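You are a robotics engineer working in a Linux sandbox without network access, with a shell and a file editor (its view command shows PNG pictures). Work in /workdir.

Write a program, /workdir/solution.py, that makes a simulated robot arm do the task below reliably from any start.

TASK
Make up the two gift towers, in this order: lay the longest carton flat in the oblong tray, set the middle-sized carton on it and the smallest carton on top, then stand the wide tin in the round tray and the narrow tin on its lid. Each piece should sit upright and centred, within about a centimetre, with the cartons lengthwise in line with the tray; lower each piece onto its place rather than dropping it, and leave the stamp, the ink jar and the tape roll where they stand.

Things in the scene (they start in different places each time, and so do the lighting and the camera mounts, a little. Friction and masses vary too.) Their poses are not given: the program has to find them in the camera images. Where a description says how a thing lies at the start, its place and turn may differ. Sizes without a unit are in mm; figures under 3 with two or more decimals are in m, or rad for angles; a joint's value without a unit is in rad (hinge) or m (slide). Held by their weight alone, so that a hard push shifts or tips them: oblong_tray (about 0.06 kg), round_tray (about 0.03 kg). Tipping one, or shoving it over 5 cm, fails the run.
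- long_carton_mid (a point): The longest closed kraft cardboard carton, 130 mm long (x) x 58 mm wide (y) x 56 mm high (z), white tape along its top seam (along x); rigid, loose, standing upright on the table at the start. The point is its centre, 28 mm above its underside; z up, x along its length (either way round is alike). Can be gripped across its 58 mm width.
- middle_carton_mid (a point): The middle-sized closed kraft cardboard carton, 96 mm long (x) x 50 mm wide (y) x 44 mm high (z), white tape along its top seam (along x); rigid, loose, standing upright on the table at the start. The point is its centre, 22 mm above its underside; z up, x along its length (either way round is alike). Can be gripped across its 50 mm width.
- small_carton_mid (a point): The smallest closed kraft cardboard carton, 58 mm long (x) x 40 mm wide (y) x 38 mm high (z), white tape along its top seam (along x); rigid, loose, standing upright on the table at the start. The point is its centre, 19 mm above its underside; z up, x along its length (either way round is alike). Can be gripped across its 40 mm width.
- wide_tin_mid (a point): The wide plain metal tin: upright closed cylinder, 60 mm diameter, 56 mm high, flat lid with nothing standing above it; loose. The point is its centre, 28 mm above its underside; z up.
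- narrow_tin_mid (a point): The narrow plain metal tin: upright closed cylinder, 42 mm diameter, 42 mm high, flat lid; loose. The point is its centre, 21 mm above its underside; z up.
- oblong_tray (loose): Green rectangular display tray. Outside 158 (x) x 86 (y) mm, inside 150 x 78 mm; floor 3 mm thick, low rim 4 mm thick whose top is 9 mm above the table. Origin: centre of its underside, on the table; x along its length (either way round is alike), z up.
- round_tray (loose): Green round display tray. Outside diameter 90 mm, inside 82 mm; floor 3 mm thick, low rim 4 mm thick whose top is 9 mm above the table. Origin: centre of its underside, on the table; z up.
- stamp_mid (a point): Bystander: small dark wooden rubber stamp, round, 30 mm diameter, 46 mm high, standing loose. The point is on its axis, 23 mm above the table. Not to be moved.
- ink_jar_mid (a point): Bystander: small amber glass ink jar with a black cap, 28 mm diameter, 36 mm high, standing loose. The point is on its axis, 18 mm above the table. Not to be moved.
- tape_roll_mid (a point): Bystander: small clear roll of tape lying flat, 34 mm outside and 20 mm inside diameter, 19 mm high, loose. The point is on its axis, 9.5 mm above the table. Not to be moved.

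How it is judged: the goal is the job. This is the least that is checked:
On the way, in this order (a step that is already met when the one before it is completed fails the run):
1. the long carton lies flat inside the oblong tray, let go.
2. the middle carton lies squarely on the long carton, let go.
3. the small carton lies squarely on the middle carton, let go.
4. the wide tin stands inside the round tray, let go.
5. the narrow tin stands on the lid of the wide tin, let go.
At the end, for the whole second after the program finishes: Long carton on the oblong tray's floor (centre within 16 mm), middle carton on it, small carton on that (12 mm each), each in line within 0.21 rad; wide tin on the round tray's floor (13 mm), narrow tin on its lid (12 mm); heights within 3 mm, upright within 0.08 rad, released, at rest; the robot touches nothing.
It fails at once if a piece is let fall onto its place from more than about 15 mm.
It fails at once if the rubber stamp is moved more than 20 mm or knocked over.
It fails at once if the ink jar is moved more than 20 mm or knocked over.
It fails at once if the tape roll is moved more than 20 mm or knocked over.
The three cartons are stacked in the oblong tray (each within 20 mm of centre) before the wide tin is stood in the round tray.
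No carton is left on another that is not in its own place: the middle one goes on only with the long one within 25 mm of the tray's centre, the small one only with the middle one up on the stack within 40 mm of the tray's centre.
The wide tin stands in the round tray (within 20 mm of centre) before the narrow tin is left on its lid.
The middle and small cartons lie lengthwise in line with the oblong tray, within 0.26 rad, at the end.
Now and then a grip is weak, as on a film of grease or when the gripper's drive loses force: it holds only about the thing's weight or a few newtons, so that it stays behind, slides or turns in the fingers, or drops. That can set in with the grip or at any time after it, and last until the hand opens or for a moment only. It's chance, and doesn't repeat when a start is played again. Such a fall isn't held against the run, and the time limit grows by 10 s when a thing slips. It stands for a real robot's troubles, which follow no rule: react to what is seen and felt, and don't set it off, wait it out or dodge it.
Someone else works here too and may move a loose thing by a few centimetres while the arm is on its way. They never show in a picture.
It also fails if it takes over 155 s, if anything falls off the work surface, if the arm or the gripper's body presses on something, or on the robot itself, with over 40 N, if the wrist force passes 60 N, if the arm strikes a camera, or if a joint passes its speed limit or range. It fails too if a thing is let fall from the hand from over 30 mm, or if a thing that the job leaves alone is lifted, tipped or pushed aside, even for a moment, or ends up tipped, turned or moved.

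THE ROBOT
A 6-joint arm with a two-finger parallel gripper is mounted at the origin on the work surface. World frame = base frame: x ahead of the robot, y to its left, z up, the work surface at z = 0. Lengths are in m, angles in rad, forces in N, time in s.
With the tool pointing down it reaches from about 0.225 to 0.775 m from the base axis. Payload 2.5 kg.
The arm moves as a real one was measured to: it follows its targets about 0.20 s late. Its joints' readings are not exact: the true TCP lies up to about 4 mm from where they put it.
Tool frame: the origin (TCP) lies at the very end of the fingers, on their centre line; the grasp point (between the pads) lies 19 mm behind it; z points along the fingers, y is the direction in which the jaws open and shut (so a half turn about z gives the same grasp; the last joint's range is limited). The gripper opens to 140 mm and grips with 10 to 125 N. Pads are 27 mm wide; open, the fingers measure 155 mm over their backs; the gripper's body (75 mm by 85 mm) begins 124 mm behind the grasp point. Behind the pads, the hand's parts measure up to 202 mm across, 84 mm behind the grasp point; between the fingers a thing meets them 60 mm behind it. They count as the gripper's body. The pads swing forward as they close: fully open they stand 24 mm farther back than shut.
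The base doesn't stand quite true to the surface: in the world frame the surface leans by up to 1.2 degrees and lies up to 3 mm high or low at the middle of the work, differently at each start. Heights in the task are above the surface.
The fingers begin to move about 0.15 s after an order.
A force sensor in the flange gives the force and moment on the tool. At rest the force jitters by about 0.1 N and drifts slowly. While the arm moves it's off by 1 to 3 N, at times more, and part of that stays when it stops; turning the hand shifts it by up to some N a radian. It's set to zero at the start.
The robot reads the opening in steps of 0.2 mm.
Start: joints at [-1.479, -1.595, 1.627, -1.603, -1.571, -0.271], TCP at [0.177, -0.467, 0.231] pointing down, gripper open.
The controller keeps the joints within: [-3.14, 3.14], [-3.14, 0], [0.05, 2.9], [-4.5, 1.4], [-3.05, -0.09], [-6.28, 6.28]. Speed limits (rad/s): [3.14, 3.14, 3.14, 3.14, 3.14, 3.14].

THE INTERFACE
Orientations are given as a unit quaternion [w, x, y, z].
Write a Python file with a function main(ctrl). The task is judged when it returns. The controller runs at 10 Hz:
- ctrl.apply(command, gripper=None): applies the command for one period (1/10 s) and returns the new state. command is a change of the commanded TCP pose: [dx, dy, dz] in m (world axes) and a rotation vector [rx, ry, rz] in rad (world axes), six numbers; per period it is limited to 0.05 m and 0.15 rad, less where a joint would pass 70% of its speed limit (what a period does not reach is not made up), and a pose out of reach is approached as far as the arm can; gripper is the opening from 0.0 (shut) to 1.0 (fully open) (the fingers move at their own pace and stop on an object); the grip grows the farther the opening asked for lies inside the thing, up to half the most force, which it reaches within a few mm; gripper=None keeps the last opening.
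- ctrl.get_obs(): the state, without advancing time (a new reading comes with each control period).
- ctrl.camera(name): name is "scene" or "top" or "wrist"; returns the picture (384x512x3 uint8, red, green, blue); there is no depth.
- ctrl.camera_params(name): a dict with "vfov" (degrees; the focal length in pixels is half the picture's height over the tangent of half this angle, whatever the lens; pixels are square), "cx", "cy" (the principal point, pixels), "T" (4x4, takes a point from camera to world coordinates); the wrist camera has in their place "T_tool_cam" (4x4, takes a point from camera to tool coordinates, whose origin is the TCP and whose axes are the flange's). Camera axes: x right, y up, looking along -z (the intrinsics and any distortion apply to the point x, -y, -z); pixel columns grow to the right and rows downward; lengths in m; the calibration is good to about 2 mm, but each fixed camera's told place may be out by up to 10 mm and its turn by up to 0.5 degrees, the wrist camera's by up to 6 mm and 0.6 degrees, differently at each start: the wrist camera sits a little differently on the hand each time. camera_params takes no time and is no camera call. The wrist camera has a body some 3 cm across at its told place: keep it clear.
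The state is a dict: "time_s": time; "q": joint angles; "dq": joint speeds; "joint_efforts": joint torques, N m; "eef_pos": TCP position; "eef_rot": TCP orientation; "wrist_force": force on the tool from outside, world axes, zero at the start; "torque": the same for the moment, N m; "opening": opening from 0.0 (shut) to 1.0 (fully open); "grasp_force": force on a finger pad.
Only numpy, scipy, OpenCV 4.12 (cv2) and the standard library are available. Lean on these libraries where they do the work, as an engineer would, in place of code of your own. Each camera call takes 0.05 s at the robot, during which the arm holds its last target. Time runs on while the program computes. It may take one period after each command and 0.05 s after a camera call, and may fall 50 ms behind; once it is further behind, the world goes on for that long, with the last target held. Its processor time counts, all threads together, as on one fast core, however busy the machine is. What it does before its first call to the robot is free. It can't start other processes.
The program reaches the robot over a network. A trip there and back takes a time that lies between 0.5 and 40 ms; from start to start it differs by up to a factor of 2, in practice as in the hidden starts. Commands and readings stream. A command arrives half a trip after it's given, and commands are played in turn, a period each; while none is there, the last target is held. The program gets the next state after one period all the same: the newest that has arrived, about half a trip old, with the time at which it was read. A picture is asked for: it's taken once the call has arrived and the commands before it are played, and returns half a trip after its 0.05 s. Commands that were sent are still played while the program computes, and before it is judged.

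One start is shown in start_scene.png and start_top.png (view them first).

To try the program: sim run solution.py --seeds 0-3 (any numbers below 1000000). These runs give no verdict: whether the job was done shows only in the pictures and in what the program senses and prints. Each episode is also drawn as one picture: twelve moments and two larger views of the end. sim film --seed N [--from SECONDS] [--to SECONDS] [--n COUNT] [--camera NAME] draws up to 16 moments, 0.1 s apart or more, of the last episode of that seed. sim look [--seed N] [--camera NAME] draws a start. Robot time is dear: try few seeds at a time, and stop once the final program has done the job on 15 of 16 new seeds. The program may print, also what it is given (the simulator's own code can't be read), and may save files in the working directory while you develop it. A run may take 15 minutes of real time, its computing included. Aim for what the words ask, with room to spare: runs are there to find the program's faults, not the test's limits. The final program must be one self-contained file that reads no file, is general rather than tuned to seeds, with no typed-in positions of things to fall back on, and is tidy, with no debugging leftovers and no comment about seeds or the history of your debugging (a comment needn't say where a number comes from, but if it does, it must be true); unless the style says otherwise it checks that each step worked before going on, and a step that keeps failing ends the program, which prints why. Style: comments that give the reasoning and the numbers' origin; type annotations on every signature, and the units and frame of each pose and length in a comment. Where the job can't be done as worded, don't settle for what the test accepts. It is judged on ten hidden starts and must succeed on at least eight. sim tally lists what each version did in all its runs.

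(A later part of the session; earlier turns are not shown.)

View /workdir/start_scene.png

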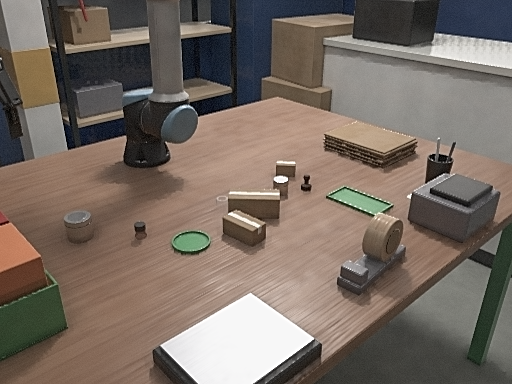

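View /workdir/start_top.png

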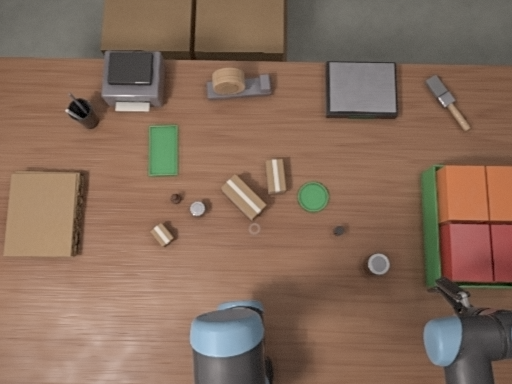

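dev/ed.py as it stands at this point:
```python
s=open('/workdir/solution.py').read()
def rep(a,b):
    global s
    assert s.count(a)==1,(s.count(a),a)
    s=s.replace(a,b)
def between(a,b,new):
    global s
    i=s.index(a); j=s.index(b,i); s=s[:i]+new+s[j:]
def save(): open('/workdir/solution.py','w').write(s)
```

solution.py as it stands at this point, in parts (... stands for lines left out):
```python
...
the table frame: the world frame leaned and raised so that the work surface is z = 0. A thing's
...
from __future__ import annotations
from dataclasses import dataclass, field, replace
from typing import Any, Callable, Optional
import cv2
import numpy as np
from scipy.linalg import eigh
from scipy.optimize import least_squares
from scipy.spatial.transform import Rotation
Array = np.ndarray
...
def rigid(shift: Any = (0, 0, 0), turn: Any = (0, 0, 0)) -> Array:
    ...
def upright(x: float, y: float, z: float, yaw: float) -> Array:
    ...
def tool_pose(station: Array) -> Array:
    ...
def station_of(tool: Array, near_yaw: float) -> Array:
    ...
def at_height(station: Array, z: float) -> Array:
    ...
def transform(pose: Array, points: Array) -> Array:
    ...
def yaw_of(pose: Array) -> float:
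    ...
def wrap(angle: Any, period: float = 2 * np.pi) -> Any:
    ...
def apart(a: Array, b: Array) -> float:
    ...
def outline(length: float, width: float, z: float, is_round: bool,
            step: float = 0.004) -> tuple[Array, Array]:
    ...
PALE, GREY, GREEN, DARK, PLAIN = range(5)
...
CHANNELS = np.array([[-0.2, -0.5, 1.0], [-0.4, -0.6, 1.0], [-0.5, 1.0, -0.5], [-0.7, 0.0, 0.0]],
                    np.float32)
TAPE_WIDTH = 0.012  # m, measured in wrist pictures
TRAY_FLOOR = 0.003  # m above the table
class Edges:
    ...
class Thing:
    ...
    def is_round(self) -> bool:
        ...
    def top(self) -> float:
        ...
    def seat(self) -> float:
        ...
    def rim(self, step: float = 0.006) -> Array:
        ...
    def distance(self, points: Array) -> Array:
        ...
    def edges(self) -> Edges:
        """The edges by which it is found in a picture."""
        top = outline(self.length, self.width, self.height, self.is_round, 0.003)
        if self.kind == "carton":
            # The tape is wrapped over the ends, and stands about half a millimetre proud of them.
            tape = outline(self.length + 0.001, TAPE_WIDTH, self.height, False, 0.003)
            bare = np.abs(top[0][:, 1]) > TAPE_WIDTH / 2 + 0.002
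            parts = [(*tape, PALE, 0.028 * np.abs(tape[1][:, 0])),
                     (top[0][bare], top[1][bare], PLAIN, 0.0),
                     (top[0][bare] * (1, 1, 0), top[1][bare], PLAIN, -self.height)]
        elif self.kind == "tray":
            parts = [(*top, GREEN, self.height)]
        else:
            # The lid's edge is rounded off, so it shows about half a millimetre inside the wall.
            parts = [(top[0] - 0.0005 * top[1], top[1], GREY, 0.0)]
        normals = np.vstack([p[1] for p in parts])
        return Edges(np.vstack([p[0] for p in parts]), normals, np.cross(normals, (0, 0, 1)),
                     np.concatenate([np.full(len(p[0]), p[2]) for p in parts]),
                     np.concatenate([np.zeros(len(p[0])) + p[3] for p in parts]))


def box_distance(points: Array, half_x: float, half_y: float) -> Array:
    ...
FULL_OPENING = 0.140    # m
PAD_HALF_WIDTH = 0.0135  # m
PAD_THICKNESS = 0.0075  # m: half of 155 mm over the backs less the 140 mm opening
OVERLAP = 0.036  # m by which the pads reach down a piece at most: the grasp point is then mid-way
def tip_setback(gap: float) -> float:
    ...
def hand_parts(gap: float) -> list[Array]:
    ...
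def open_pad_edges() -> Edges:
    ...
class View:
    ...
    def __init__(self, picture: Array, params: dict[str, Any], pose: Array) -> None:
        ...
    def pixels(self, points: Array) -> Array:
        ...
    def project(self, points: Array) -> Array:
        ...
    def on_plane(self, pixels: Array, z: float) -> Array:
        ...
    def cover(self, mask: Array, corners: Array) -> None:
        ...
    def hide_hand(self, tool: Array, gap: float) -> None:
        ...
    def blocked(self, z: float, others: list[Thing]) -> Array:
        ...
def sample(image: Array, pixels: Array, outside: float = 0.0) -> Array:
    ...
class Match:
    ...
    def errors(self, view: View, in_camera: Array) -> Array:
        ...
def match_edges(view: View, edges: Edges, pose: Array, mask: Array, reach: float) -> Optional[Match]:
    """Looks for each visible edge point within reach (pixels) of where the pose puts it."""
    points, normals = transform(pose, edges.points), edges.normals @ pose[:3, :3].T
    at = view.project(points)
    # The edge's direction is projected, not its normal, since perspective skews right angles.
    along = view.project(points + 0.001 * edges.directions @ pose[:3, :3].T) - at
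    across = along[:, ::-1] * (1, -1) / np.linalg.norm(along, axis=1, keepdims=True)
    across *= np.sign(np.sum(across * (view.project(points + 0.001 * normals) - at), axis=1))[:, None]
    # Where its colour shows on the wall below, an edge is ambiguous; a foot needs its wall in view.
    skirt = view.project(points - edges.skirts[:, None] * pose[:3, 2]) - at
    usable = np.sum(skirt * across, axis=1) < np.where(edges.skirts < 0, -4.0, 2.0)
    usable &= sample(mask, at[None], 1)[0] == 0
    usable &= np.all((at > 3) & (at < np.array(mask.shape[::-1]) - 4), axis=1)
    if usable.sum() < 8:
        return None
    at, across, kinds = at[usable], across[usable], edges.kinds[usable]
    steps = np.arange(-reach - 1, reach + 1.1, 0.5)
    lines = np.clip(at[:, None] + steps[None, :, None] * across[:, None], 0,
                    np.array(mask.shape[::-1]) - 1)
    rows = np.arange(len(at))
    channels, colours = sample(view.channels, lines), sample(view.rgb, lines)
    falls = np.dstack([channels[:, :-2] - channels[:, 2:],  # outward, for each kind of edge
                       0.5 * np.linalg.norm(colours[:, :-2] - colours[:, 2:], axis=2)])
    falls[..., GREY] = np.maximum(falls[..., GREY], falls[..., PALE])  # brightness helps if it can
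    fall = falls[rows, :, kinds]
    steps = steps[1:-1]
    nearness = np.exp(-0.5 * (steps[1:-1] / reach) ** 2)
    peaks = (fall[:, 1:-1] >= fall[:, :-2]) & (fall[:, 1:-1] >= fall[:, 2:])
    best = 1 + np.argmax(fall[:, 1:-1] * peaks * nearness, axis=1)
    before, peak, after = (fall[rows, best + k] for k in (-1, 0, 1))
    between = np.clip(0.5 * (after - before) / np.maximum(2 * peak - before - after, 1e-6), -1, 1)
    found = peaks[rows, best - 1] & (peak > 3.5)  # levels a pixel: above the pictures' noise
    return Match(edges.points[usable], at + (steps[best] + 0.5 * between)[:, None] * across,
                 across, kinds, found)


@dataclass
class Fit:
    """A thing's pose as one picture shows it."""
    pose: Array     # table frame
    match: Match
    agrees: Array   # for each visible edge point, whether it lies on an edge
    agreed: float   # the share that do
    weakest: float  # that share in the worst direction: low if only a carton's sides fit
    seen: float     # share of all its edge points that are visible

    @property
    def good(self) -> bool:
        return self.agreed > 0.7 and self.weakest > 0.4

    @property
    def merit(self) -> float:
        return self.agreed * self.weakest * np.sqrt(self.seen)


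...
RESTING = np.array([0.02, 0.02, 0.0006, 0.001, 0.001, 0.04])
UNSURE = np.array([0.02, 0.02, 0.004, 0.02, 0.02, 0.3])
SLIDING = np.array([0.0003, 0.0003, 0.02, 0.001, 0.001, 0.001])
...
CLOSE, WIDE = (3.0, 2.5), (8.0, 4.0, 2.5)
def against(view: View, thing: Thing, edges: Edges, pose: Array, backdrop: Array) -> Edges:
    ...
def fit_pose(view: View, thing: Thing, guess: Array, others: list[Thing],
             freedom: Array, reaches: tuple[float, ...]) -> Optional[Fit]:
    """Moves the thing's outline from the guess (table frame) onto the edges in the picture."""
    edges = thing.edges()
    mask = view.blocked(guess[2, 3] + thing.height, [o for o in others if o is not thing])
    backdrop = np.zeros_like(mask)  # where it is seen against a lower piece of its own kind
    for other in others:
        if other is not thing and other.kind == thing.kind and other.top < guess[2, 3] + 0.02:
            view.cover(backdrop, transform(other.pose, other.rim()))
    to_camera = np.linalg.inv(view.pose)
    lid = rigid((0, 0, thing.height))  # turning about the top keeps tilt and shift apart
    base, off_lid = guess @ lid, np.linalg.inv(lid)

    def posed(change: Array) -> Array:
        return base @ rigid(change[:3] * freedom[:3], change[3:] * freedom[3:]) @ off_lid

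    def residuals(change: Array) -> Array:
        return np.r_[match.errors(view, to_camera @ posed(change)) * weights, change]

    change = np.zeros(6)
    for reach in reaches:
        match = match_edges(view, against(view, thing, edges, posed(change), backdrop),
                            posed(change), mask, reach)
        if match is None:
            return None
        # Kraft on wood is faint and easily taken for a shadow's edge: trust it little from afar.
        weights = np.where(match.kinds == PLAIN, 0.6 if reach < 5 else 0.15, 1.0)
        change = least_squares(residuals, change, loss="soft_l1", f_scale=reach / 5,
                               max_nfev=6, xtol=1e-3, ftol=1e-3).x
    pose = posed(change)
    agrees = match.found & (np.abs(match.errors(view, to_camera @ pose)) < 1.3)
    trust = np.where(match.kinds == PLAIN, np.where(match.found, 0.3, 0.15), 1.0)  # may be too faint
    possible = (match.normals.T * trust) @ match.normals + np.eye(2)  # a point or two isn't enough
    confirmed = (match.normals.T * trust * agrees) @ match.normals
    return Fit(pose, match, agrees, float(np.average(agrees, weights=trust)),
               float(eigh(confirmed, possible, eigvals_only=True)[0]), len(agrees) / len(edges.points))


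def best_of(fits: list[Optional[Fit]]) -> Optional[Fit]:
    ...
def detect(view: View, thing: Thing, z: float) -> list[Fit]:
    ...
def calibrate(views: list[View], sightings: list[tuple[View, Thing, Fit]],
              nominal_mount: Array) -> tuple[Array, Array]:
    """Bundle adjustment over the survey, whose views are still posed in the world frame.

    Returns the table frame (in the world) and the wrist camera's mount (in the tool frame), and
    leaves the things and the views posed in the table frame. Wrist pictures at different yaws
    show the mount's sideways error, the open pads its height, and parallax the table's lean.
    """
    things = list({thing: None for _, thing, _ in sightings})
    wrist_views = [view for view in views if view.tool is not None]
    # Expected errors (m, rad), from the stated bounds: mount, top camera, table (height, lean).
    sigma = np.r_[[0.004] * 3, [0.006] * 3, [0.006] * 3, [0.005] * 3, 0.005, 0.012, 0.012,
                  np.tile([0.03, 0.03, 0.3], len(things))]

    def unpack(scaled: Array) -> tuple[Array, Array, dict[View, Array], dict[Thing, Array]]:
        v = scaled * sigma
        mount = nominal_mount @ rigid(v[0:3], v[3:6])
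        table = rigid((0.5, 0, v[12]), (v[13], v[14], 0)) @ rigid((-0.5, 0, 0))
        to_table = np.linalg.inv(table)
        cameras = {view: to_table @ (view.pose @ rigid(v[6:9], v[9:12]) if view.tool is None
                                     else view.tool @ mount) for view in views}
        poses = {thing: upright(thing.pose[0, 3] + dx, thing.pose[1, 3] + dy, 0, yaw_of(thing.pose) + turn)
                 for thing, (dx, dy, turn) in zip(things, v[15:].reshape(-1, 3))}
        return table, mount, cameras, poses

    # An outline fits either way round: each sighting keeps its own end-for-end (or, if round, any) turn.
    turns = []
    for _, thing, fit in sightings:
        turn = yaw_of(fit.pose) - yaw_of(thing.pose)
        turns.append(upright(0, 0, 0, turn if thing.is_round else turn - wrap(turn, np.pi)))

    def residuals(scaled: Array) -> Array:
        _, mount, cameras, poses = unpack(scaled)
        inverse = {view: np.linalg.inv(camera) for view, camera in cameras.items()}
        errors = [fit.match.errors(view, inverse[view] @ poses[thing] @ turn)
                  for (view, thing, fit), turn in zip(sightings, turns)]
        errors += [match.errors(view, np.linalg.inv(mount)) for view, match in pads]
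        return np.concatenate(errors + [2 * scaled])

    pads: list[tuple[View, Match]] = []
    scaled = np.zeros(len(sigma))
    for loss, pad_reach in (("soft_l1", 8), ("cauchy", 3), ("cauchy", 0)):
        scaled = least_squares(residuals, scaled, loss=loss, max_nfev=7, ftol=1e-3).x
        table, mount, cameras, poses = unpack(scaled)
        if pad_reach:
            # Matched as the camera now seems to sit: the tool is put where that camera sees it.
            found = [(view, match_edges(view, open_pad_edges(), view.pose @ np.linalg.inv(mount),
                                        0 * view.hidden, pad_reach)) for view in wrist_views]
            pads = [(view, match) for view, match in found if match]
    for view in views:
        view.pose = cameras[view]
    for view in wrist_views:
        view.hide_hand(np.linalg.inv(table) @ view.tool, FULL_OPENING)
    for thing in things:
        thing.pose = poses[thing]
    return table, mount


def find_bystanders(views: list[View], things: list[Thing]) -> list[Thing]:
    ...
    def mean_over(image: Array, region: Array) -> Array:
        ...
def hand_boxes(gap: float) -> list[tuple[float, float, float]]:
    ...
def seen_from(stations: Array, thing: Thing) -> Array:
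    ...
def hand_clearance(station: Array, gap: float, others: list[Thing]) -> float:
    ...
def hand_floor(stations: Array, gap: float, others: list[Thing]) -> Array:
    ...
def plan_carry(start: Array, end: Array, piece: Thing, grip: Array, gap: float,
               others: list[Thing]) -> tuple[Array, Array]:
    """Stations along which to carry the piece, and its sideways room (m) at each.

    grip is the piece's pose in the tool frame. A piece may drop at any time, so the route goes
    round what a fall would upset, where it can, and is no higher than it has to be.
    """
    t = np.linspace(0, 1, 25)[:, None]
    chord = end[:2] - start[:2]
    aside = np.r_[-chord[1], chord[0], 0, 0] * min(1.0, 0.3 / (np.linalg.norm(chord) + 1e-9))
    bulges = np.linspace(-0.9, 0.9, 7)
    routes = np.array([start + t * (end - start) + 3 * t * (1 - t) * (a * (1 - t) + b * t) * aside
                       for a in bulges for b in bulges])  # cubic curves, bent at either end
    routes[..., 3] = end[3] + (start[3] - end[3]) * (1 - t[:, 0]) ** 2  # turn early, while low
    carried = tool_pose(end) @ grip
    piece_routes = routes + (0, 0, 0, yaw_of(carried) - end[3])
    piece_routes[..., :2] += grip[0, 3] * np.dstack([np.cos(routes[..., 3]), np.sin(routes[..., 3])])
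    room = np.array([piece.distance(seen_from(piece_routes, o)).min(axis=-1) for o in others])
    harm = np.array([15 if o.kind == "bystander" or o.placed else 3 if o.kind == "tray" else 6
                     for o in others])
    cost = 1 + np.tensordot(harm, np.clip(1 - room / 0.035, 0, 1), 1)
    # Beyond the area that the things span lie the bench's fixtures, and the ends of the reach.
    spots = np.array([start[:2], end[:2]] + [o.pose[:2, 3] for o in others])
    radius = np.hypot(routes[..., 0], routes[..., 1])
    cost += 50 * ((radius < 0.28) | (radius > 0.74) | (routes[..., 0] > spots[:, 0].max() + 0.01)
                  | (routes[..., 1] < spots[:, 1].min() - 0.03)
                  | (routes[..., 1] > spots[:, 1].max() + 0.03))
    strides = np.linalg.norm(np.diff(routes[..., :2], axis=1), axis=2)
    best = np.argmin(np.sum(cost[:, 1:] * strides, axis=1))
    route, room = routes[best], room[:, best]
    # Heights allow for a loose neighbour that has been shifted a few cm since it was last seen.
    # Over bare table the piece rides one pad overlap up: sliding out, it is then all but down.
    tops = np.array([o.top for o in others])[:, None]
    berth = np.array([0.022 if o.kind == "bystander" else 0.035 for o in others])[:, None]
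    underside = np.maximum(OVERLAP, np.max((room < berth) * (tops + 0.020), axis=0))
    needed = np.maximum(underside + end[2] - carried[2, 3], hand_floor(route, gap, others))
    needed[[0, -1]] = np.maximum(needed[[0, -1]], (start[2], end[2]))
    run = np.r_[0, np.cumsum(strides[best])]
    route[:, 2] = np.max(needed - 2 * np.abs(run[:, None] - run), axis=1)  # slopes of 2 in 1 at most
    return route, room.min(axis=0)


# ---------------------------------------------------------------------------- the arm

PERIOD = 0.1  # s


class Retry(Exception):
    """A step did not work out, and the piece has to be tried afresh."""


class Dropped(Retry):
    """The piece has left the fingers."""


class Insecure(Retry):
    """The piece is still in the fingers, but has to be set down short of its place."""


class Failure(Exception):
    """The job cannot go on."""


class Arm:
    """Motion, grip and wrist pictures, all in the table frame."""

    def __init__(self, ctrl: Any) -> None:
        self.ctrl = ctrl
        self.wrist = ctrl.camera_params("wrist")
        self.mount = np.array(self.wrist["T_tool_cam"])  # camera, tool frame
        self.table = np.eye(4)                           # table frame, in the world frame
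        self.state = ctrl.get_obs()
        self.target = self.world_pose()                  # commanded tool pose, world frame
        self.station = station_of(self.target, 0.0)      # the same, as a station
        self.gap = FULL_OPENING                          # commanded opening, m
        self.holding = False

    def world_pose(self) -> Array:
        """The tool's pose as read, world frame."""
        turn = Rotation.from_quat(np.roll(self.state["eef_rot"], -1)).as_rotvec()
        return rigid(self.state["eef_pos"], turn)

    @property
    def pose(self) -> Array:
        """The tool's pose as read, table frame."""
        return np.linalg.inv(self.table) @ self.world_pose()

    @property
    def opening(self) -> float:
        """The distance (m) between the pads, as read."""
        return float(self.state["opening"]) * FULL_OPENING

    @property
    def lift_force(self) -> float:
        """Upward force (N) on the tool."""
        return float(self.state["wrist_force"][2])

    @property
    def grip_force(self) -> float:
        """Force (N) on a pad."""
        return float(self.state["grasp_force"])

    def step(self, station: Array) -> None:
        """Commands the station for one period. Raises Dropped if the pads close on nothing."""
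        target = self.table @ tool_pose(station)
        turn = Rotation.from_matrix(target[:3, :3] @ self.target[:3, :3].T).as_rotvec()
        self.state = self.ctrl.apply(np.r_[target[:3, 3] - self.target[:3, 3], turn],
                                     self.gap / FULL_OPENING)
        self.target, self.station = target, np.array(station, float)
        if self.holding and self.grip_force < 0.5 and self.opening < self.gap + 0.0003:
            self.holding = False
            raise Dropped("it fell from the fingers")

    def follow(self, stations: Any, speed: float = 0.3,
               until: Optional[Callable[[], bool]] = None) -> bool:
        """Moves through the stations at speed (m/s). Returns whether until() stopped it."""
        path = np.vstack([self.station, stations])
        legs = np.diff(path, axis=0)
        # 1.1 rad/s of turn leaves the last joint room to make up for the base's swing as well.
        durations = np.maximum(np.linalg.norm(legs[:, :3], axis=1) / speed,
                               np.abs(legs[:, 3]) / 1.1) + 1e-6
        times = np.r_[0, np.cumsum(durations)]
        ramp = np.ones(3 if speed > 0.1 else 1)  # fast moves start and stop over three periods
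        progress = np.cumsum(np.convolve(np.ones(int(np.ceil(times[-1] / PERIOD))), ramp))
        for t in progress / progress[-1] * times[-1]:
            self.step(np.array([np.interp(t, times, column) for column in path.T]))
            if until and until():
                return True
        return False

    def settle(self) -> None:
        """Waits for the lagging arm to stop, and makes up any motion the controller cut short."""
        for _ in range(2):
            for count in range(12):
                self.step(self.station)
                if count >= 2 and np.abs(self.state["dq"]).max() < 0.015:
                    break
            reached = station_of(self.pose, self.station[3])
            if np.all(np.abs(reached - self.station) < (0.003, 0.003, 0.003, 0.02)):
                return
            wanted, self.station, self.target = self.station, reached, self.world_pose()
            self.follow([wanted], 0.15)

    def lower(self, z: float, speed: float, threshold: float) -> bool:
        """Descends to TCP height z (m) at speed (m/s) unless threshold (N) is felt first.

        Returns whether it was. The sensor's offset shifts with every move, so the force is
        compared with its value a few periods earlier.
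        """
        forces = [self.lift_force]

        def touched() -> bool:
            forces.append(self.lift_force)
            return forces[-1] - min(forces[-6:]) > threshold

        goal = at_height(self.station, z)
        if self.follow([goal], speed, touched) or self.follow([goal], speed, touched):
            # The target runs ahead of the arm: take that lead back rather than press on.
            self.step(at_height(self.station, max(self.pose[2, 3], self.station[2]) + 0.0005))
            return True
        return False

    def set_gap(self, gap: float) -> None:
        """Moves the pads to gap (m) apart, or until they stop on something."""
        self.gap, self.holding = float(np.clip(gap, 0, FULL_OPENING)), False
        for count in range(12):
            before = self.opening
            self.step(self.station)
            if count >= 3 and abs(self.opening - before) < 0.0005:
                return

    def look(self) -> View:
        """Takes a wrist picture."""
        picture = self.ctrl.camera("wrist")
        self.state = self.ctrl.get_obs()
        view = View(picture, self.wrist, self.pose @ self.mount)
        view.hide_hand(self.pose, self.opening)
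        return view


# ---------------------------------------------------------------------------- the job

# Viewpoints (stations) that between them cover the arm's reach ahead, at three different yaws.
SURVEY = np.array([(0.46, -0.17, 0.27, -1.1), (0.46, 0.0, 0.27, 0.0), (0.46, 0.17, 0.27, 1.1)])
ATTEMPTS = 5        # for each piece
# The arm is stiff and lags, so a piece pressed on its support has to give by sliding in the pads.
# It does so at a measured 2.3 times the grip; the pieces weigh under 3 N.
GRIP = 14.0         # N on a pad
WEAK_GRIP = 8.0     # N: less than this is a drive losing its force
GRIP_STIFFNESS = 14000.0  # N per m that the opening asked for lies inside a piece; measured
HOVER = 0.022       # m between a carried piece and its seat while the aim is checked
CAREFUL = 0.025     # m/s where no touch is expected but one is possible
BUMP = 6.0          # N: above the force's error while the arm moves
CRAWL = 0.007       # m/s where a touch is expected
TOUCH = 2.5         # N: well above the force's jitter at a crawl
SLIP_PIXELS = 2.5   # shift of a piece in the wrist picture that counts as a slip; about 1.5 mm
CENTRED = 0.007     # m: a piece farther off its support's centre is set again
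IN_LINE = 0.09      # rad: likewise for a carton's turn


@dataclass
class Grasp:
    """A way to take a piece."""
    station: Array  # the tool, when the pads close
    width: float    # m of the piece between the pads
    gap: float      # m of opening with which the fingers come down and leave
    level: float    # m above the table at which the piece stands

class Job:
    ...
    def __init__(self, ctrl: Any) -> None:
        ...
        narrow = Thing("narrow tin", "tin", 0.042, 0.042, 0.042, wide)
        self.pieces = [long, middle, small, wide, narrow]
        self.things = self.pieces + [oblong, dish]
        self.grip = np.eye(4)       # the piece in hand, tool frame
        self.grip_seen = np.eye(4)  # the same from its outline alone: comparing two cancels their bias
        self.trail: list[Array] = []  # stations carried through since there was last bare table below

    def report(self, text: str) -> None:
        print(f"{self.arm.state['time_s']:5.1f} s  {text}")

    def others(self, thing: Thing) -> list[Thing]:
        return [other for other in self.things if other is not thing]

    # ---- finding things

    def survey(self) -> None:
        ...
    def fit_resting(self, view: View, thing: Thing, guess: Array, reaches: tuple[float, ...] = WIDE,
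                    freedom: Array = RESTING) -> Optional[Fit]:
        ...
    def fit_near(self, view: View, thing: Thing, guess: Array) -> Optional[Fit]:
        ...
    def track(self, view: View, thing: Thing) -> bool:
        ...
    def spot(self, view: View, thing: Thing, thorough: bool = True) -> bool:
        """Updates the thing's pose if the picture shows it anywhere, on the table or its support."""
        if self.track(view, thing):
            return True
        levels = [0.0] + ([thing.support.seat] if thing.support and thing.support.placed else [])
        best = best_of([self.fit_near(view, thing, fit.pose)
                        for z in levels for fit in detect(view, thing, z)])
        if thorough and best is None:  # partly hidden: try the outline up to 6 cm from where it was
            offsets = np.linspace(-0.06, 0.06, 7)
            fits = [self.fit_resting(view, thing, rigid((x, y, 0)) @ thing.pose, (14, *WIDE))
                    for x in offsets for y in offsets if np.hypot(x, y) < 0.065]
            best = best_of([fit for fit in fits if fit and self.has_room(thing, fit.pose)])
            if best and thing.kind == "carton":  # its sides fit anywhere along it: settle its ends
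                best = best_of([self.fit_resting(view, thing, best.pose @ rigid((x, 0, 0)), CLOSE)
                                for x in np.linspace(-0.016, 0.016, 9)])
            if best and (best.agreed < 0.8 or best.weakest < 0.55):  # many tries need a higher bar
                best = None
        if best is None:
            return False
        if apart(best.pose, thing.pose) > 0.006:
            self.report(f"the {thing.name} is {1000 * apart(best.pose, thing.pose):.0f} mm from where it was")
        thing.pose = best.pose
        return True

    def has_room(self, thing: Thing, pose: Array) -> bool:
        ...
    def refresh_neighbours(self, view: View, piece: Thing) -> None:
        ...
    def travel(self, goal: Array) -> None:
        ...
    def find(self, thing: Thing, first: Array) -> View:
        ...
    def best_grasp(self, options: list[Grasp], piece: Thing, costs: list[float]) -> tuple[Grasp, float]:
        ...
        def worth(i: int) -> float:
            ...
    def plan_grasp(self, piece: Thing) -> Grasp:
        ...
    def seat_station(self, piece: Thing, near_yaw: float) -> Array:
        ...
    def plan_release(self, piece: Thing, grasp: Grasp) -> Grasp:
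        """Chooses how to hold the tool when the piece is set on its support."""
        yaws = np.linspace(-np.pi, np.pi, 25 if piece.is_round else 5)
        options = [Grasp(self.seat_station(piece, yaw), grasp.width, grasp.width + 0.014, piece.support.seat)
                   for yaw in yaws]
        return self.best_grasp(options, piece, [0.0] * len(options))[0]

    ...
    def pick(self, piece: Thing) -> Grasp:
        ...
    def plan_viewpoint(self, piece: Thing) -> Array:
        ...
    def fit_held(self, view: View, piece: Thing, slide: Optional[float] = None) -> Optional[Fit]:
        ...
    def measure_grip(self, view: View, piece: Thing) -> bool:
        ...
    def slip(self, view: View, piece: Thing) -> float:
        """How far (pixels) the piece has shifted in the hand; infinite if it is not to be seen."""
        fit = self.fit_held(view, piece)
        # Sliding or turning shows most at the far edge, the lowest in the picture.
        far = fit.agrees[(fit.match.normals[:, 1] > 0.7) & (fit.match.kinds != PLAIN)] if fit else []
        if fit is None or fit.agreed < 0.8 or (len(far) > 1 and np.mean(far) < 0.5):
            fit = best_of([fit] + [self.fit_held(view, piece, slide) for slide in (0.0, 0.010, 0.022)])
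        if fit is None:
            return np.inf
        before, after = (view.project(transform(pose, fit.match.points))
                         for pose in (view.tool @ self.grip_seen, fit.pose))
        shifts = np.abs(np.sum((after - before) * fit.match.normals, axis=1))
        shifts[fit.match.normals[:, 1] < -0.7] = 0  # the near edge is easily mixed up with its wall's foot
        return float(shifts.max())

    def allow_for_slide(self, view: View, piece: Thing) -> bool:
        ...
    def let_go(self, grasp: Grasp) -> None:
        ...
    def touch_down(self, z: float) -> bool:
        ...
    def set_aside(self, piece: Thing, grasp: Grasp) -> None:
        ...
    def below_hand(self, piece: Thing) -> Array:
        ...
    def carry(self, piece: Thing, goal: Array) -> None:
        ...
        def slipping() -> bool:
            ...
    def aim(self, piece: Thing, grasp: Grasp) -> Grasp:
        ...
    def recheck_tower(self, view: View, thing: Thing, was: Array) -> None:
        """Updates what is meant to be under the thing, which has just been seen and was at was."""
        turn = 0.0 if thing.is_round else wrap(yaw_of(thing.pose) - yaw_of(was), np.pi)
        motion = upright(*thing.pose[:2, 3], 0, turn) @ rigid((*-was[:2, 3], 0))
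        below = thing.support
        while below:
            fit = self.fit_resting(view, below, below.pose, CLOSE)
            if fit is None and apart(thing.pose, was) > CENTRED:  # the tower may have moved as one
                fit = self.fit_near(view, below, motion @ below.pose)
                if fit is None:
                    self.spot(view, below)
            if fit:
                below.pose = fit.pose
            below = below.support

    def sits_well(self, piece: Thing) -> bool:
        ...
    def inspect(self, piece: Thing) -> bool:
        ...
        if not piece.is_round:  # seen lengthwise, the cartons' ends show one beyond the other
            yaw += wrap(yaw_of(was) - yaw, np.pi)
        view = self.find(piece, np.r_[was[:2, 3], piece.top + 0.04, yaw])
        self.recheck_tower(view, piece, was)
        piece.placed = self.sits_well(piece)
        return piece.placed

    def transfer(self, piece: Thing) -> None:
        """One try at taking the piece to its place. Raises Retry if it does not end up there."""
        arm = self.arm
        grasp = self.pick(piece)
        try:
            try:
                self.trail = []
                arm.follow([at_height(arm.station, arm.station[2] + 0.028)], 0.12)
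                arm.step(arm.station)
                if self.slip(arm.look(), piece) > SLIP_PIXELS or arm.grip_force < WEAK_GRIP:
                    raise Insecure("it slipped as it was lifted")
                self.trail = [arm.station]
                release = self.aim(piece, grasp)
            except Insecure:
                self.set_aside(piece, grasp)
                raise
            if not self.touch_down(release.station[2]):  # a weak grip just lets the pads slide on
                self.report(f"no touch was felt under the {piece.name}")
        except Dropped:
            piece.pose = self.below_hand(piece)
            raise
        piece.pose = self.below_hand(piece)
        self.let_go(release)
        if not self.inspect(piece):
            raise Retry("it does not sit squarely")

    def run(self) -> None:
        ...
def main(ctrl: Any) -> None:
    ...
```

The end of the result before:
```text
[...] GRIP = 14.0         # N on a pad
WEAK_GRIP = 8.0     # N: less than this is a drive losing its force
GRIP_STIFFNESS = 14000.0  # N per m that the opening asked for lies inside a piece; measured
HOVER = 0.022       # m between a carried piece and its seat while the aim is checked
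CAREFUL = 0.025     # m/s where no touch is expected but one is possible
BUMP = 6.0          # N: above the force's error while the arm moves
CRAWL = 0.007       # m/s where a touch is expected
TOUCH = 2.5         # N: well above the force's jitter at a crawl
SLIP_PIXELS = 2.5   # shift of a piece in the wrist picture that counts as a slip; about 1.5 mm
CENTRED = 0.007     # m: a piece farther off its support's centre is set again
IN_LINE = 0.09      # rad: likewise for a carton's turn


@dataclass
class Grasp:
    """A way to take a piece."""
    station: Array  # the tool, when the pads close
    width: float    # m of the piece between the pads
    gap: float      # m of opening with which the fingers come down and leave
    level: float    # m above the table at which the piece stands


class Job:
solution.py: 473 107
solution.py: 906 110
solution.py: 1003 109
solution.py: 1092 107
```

```bash
cd /workdir; cat > dev/e11.py <<'E'
from ed import *
rep("# The lid's edge is rounded off, so it shows about half a millimetre inside the wall.","# In wrist pictures the flat of the lid ends about half a millimetre inside the wall.")
rep("the pieces weigh under 3 N.","the pieces weighed in at under 3 N.")
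rep('''            self.report(f"the {thing.name} is {1000 * apart(best.pose, thing.pose):.0f} mm from where it was")
''','''            self.report(f"the {thing.name} is {1000 * moved:.0f} mm from where it was")
''')
rep("        if apart(best.pose, thing.pose) > 0.006:\n","        moved = apart(best.pose, thing.pose)\n        if moved > CENTRED:\n")
rep('''        options = [Grasp(self.seat_station(piece, yaw), grasp.width, grasp.width + 0.014, piece.support.seat)
                   for yaw in yaws]''','''        options = [Grasp(self.seat_station(piece, yaw), grasp.width, grasp.width + 0.014,
                         piece.support.seat) for yaw in yaws]''')
rep('''        shifts[fit.match.normals[:, 1] < -0.7] = 0  # the near edge is easily mixed up with its wall's foot
''','''        # The near edge is left out: it is easily mixed up with the foot of its wall.
        shifts[fit.match.normals[:, 1] < -0.7] = 0
''')
rep('''    trust = np.where(match.kinds == PLAIN, np.where(match.found, 0.3, 0.15), 1.0)  # may be too faint
''','''    # A plain edge counts for little, and for still less when missing, since it may just be too faint.
    trust = np.where(match.kinds == PLAIN, np.where(match.found, 0.3, 0.15), 1.0)
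''')
rep("    # An outline fits either way round: each sighting keeps its own end-for-end (or, if round, any) turn.","    # An outline fits either way round (any way, if round): each sighting keeps its own turn.")
rep('''        poses = {thing: upright(thing.pose[0, 3] + dx, thing.pose[1, 3] + dy, 0, yaw_of(thing.pose) + turn)
''','''        poses = {thing: upright(*(thing.pose[:2, 3] + (dx, dy)), 0, yaw_of(thing.pose) + turn)
''')
between("    def transfer(","    def run(",'''    def deliver(self, piece: Thing, grasp: Grasp) -> Grasp:
        """Lifts the gripped piece and brings it over its place, or sets it down short of that."""
        arm = self.arm
        try:
            self.trail = []
            arm.follow([at_height(arm.station, arm.station[2] + 0.028)], 0.12)
            arm.step(arm.station)
            if self.slip(arm.look(), piece) > SLIP_PIXELS or arm.grip_force < WEAK_GRIP:
                raise Insecure("it slipped as it was lifted")
            self.trail = [arm.station]
            return self.aim(piece, grasp)
        except Insecure:
            self.set_aside(piece, grasp)
            raise

    def transfer(self, piece: Thing) -> None:
        """One try at taking the piece to its place. Raises Retry if it does not end up there."""
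        grasp = self.pick(piece)
        try:
            release = self.deliver(piece, grasp)
            if not self.touch_down(release.station[2]):  # a weak grip just lets the pads slide on
                self.report(f"no touch was felt under the {piece.name}")
        except Dropped:
            piece.pose = self.below_hand(piece)
            raise
        piece.pose = self.below_hand(piece)
        self.let_go(release)
        if not self.inspect(piece):
            raise Retry("it does not sit squarely")

''')
rep('"""Updates what is meant to be under the thing, which has just been seen and was at was."""','"""Updates what is meant to be under the thing just seen; was is the thing\'s earlier pose."""')
rep('''    def good(self) -> bool:
''','''    def good(self) -> bool:
        """Whether the picture bears the pose out in every direction."""
''')
rep('''    def merit(self) -> float:
''','''    def merit(self) -> float:
        """A score for choosing between fits."""
''')
rep('''    def report(self, text: str) -> None:
''','''    def report(self, text: str) -> None:
        """Prints a line of progress with the robot's time."""
''')
rep("    station: Array  # the tool, when the pads close","    station: Array  # the tool (table frame) when the pads close or open")
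rep('"""A way to take a piece."""','"""A way to take a piece, or to leave it."""')
save()
E
cd dev; python3 e11.py; cd ..; python3 -m pyflakes solution.py 2>&1 | head; wc -l solution.py; sim run solution.py --seeds 100-107
```

```text
1299 solution.py
seed 100: ran (78.12 s, 1.05 s of it while the program computed)
  peaks (forces smoothed over 0.04 s; joint_speed as a share of its limit): {'wrist_N': 11.84, 'joint_speed': 0.42}
  printed:
     20.9 s  the long carton is in place, 1.5 mm off centre
     37.8 s  the middle carton is in place, 1.7 mm off centre
     49.8 s  the small carton is in place, 1.2 mm off centre
     61.7 s  the wide tin is in place, 0.7 mm off centre
     73.9 s  the narrow tin is in place, 0.5 mm off centre
     76.8 s  both towers are built
seed 101: ran (73.84 s, 1.19 s of it while the program computed)
  peaks (forces smoothed over 0.04 s; joint_speed as a share of its limit): {'wrist_N': 11.73, 'joint_speed': 0.39}
  printed:
     18.9 s  the long carton is in place, 0.2 mm off centre
     32.4 s  the middle carton is in place, 2.0 mm off centre
     44.6 s  the small carton is in place, 0.7 mm off centre
     57.4 s  the wide tin is in place, 0.6 mm off centre
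     69.9 s  the narrow tin is in place, 0.4 mm off centre
     72.5 s  both towers are built
seed 102: ran (94.17 s, 1.24 s of it while the program computed)
  peaks (forces smoothed over 0.04 s; joint_speed as a share of its limit): {'wrist_N': 14.21, 'joint_speed': 0.31}; upsets: ['long_carton was moved 26 mm at 7.0 s']
  printed:
      8.2 s  the long carton is 26 mm from where it was
     17.6 s  trouble with the long carton: it slipped as it was lifted
     30.8 s  the long carton is in place, 1.0 mm off centre
     45.8 s  the middle carton is in place, 1.5 mm off centre
     53.3 s  trouble with the small carton: it slipped as it was lifted
     65.3 s  the small carton is in place, 0.2 mm off centre
     76.3 s  the wide tin is in place, 0.3 mm off centre
     90.9 s  the narrow tin is in place, 0.8 mm off centre
     92.8 s  both towers are built
seed 103: ran (80.6 s, 1.1 s of it while the program computed)
  peaks (forces smoothed over 0.04 s; joint_speed as a share of its limit): {'wrist_N': 11.61, 'joint_speed': 0.35}; upsets: ['long_carton was moved 18 mm at 7.2 s']
  printed:
      9.2 s  the long carton is 19 mm from where it was
     20.9 s  the long carton is in place, 2.0 mm off centre
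     33.1 s  the middle carton is in place, 0.5 mm off centre
     49.0 s  the small carton is in place, 1.8 mm off centre
     62.1 s  the wide tin is in place, 1.0 mm off centre
     76.4 s  the narrow tin is in place, 0.8 mm off centre
     79.3 s  both towers are built
seed 104: ran (73.68 s, 1.16 s of it while the program computed)
  peaks (forces smoothed over 0.04 s; joint_speed as a share of its limit): {'wrist_N': 11.59, 'joint_speed': 0.37}
  printed:
     17.5 s  the long carton has slid 2 mm in the fingers; allowing for that
     21.8 s  the long carton is in place, 1.0 mm off centre
     33.5 s  the middle carton is in place, 0.4 mm off centre
     44.8 s  the small carton is in place, 0.3 mm off centre
     57.9 s  the wide tin is in place, 0.4 mm off centre
     69.7 s  the narrow tin is in place, 0.5 mm off centre
     72.4 s  both towers are built
seed 105: ran (85.64 s, 1.15 s of it while the program computed)
  peaks (forces smoothed over 0.04 s; joint_speed as a share of its limit): {'wrist_N': 23.78, 'joint_speed': 0.33}; upsets: ['long_carton was moved 29 mm at 7.3 s']
  printed:
      8.1 s  the long carton is 28 mm from where it was
     16.5 s  trouble with the long carton: it slipped as it was lifted
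     24.9 s  the long carton has slid 2 mm in the fingers; allowing for that
     29.4 s  the long carton is in place, 0.9 mm off centre
     41.6 s  the middle carton is in place, 0.4 mm off centre
     54.9 s  the small carton is in place, 0.7 mm off centre
     67.5 s  the wide tin is in place, 0.6 mm off centre
     81.3 s  the narrow tin is in place, 1.9 mm off centre
     84.3 s  both towers are built
seed 106: ran (70.28 s, 1.07 s of it while the program computed)
  peaks (forces smoothed over 0.04 s; joint_speed as a share of its limit): {'wrist_N': 12.12, 'joint_speed': 0.27}
  printed:
     18.4 s  the long carton is in place, 0.7 mm off centre
     30.0 s  the middle carton is in place, 0.7 mm off centre
     42.7 s  the small carton is in place, 0.5 mm off centre
     55.3 s  the wide tin is in place, 0.3 mm off centre
     66.4 s  the narrow tin is in place, 0.9 mm off centre
     69.0 s  both towers are built
seed 107: ran (84.09 s, 1.01 s of it while the program computed)
  peaks (forces smoothed over 0.04 s; joint_speed as a share of its limit): {'wrist_N': 11.44, 'joint_speed': 0.53}
  printed:
     17.2 s  trouble with the long carton: it slipped as it was lifted
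     28.2 s  the long carton is in place, 0.4 mm off centre
     41.1 s  the middle carton is in place, 0.8 mm off centre
     54.0 s  the small carton is in place, 0.7 mm off centre
     67.3 s  the wide tin is in place, 1.4 mm off centre
     79.8 s  the narrow tin is in place, 0.9 mm off centre
     82.8 s  both towers are built
seed 100 drawn, picture: /workdir/pics/film_42_100.png
seed 101 drawn, picture: /workdir/pics/film_42_101.png
seed 102 drawn, picture: /workdir/pics/film_42_102.png
seed 103 drawn, picture: /workdir/pics/film_42_103.png
seed 104 drawn, picture: /workdir/pics/film_42_104.png
seed 105 drawn, picture: /workdir/pics/film_42_105.png
seed 106 drawn, picture: /workdir/pics/film_42_106.png
seed 107 drawn, picture: /workdir/pics/film_42_107.png
8 run
```

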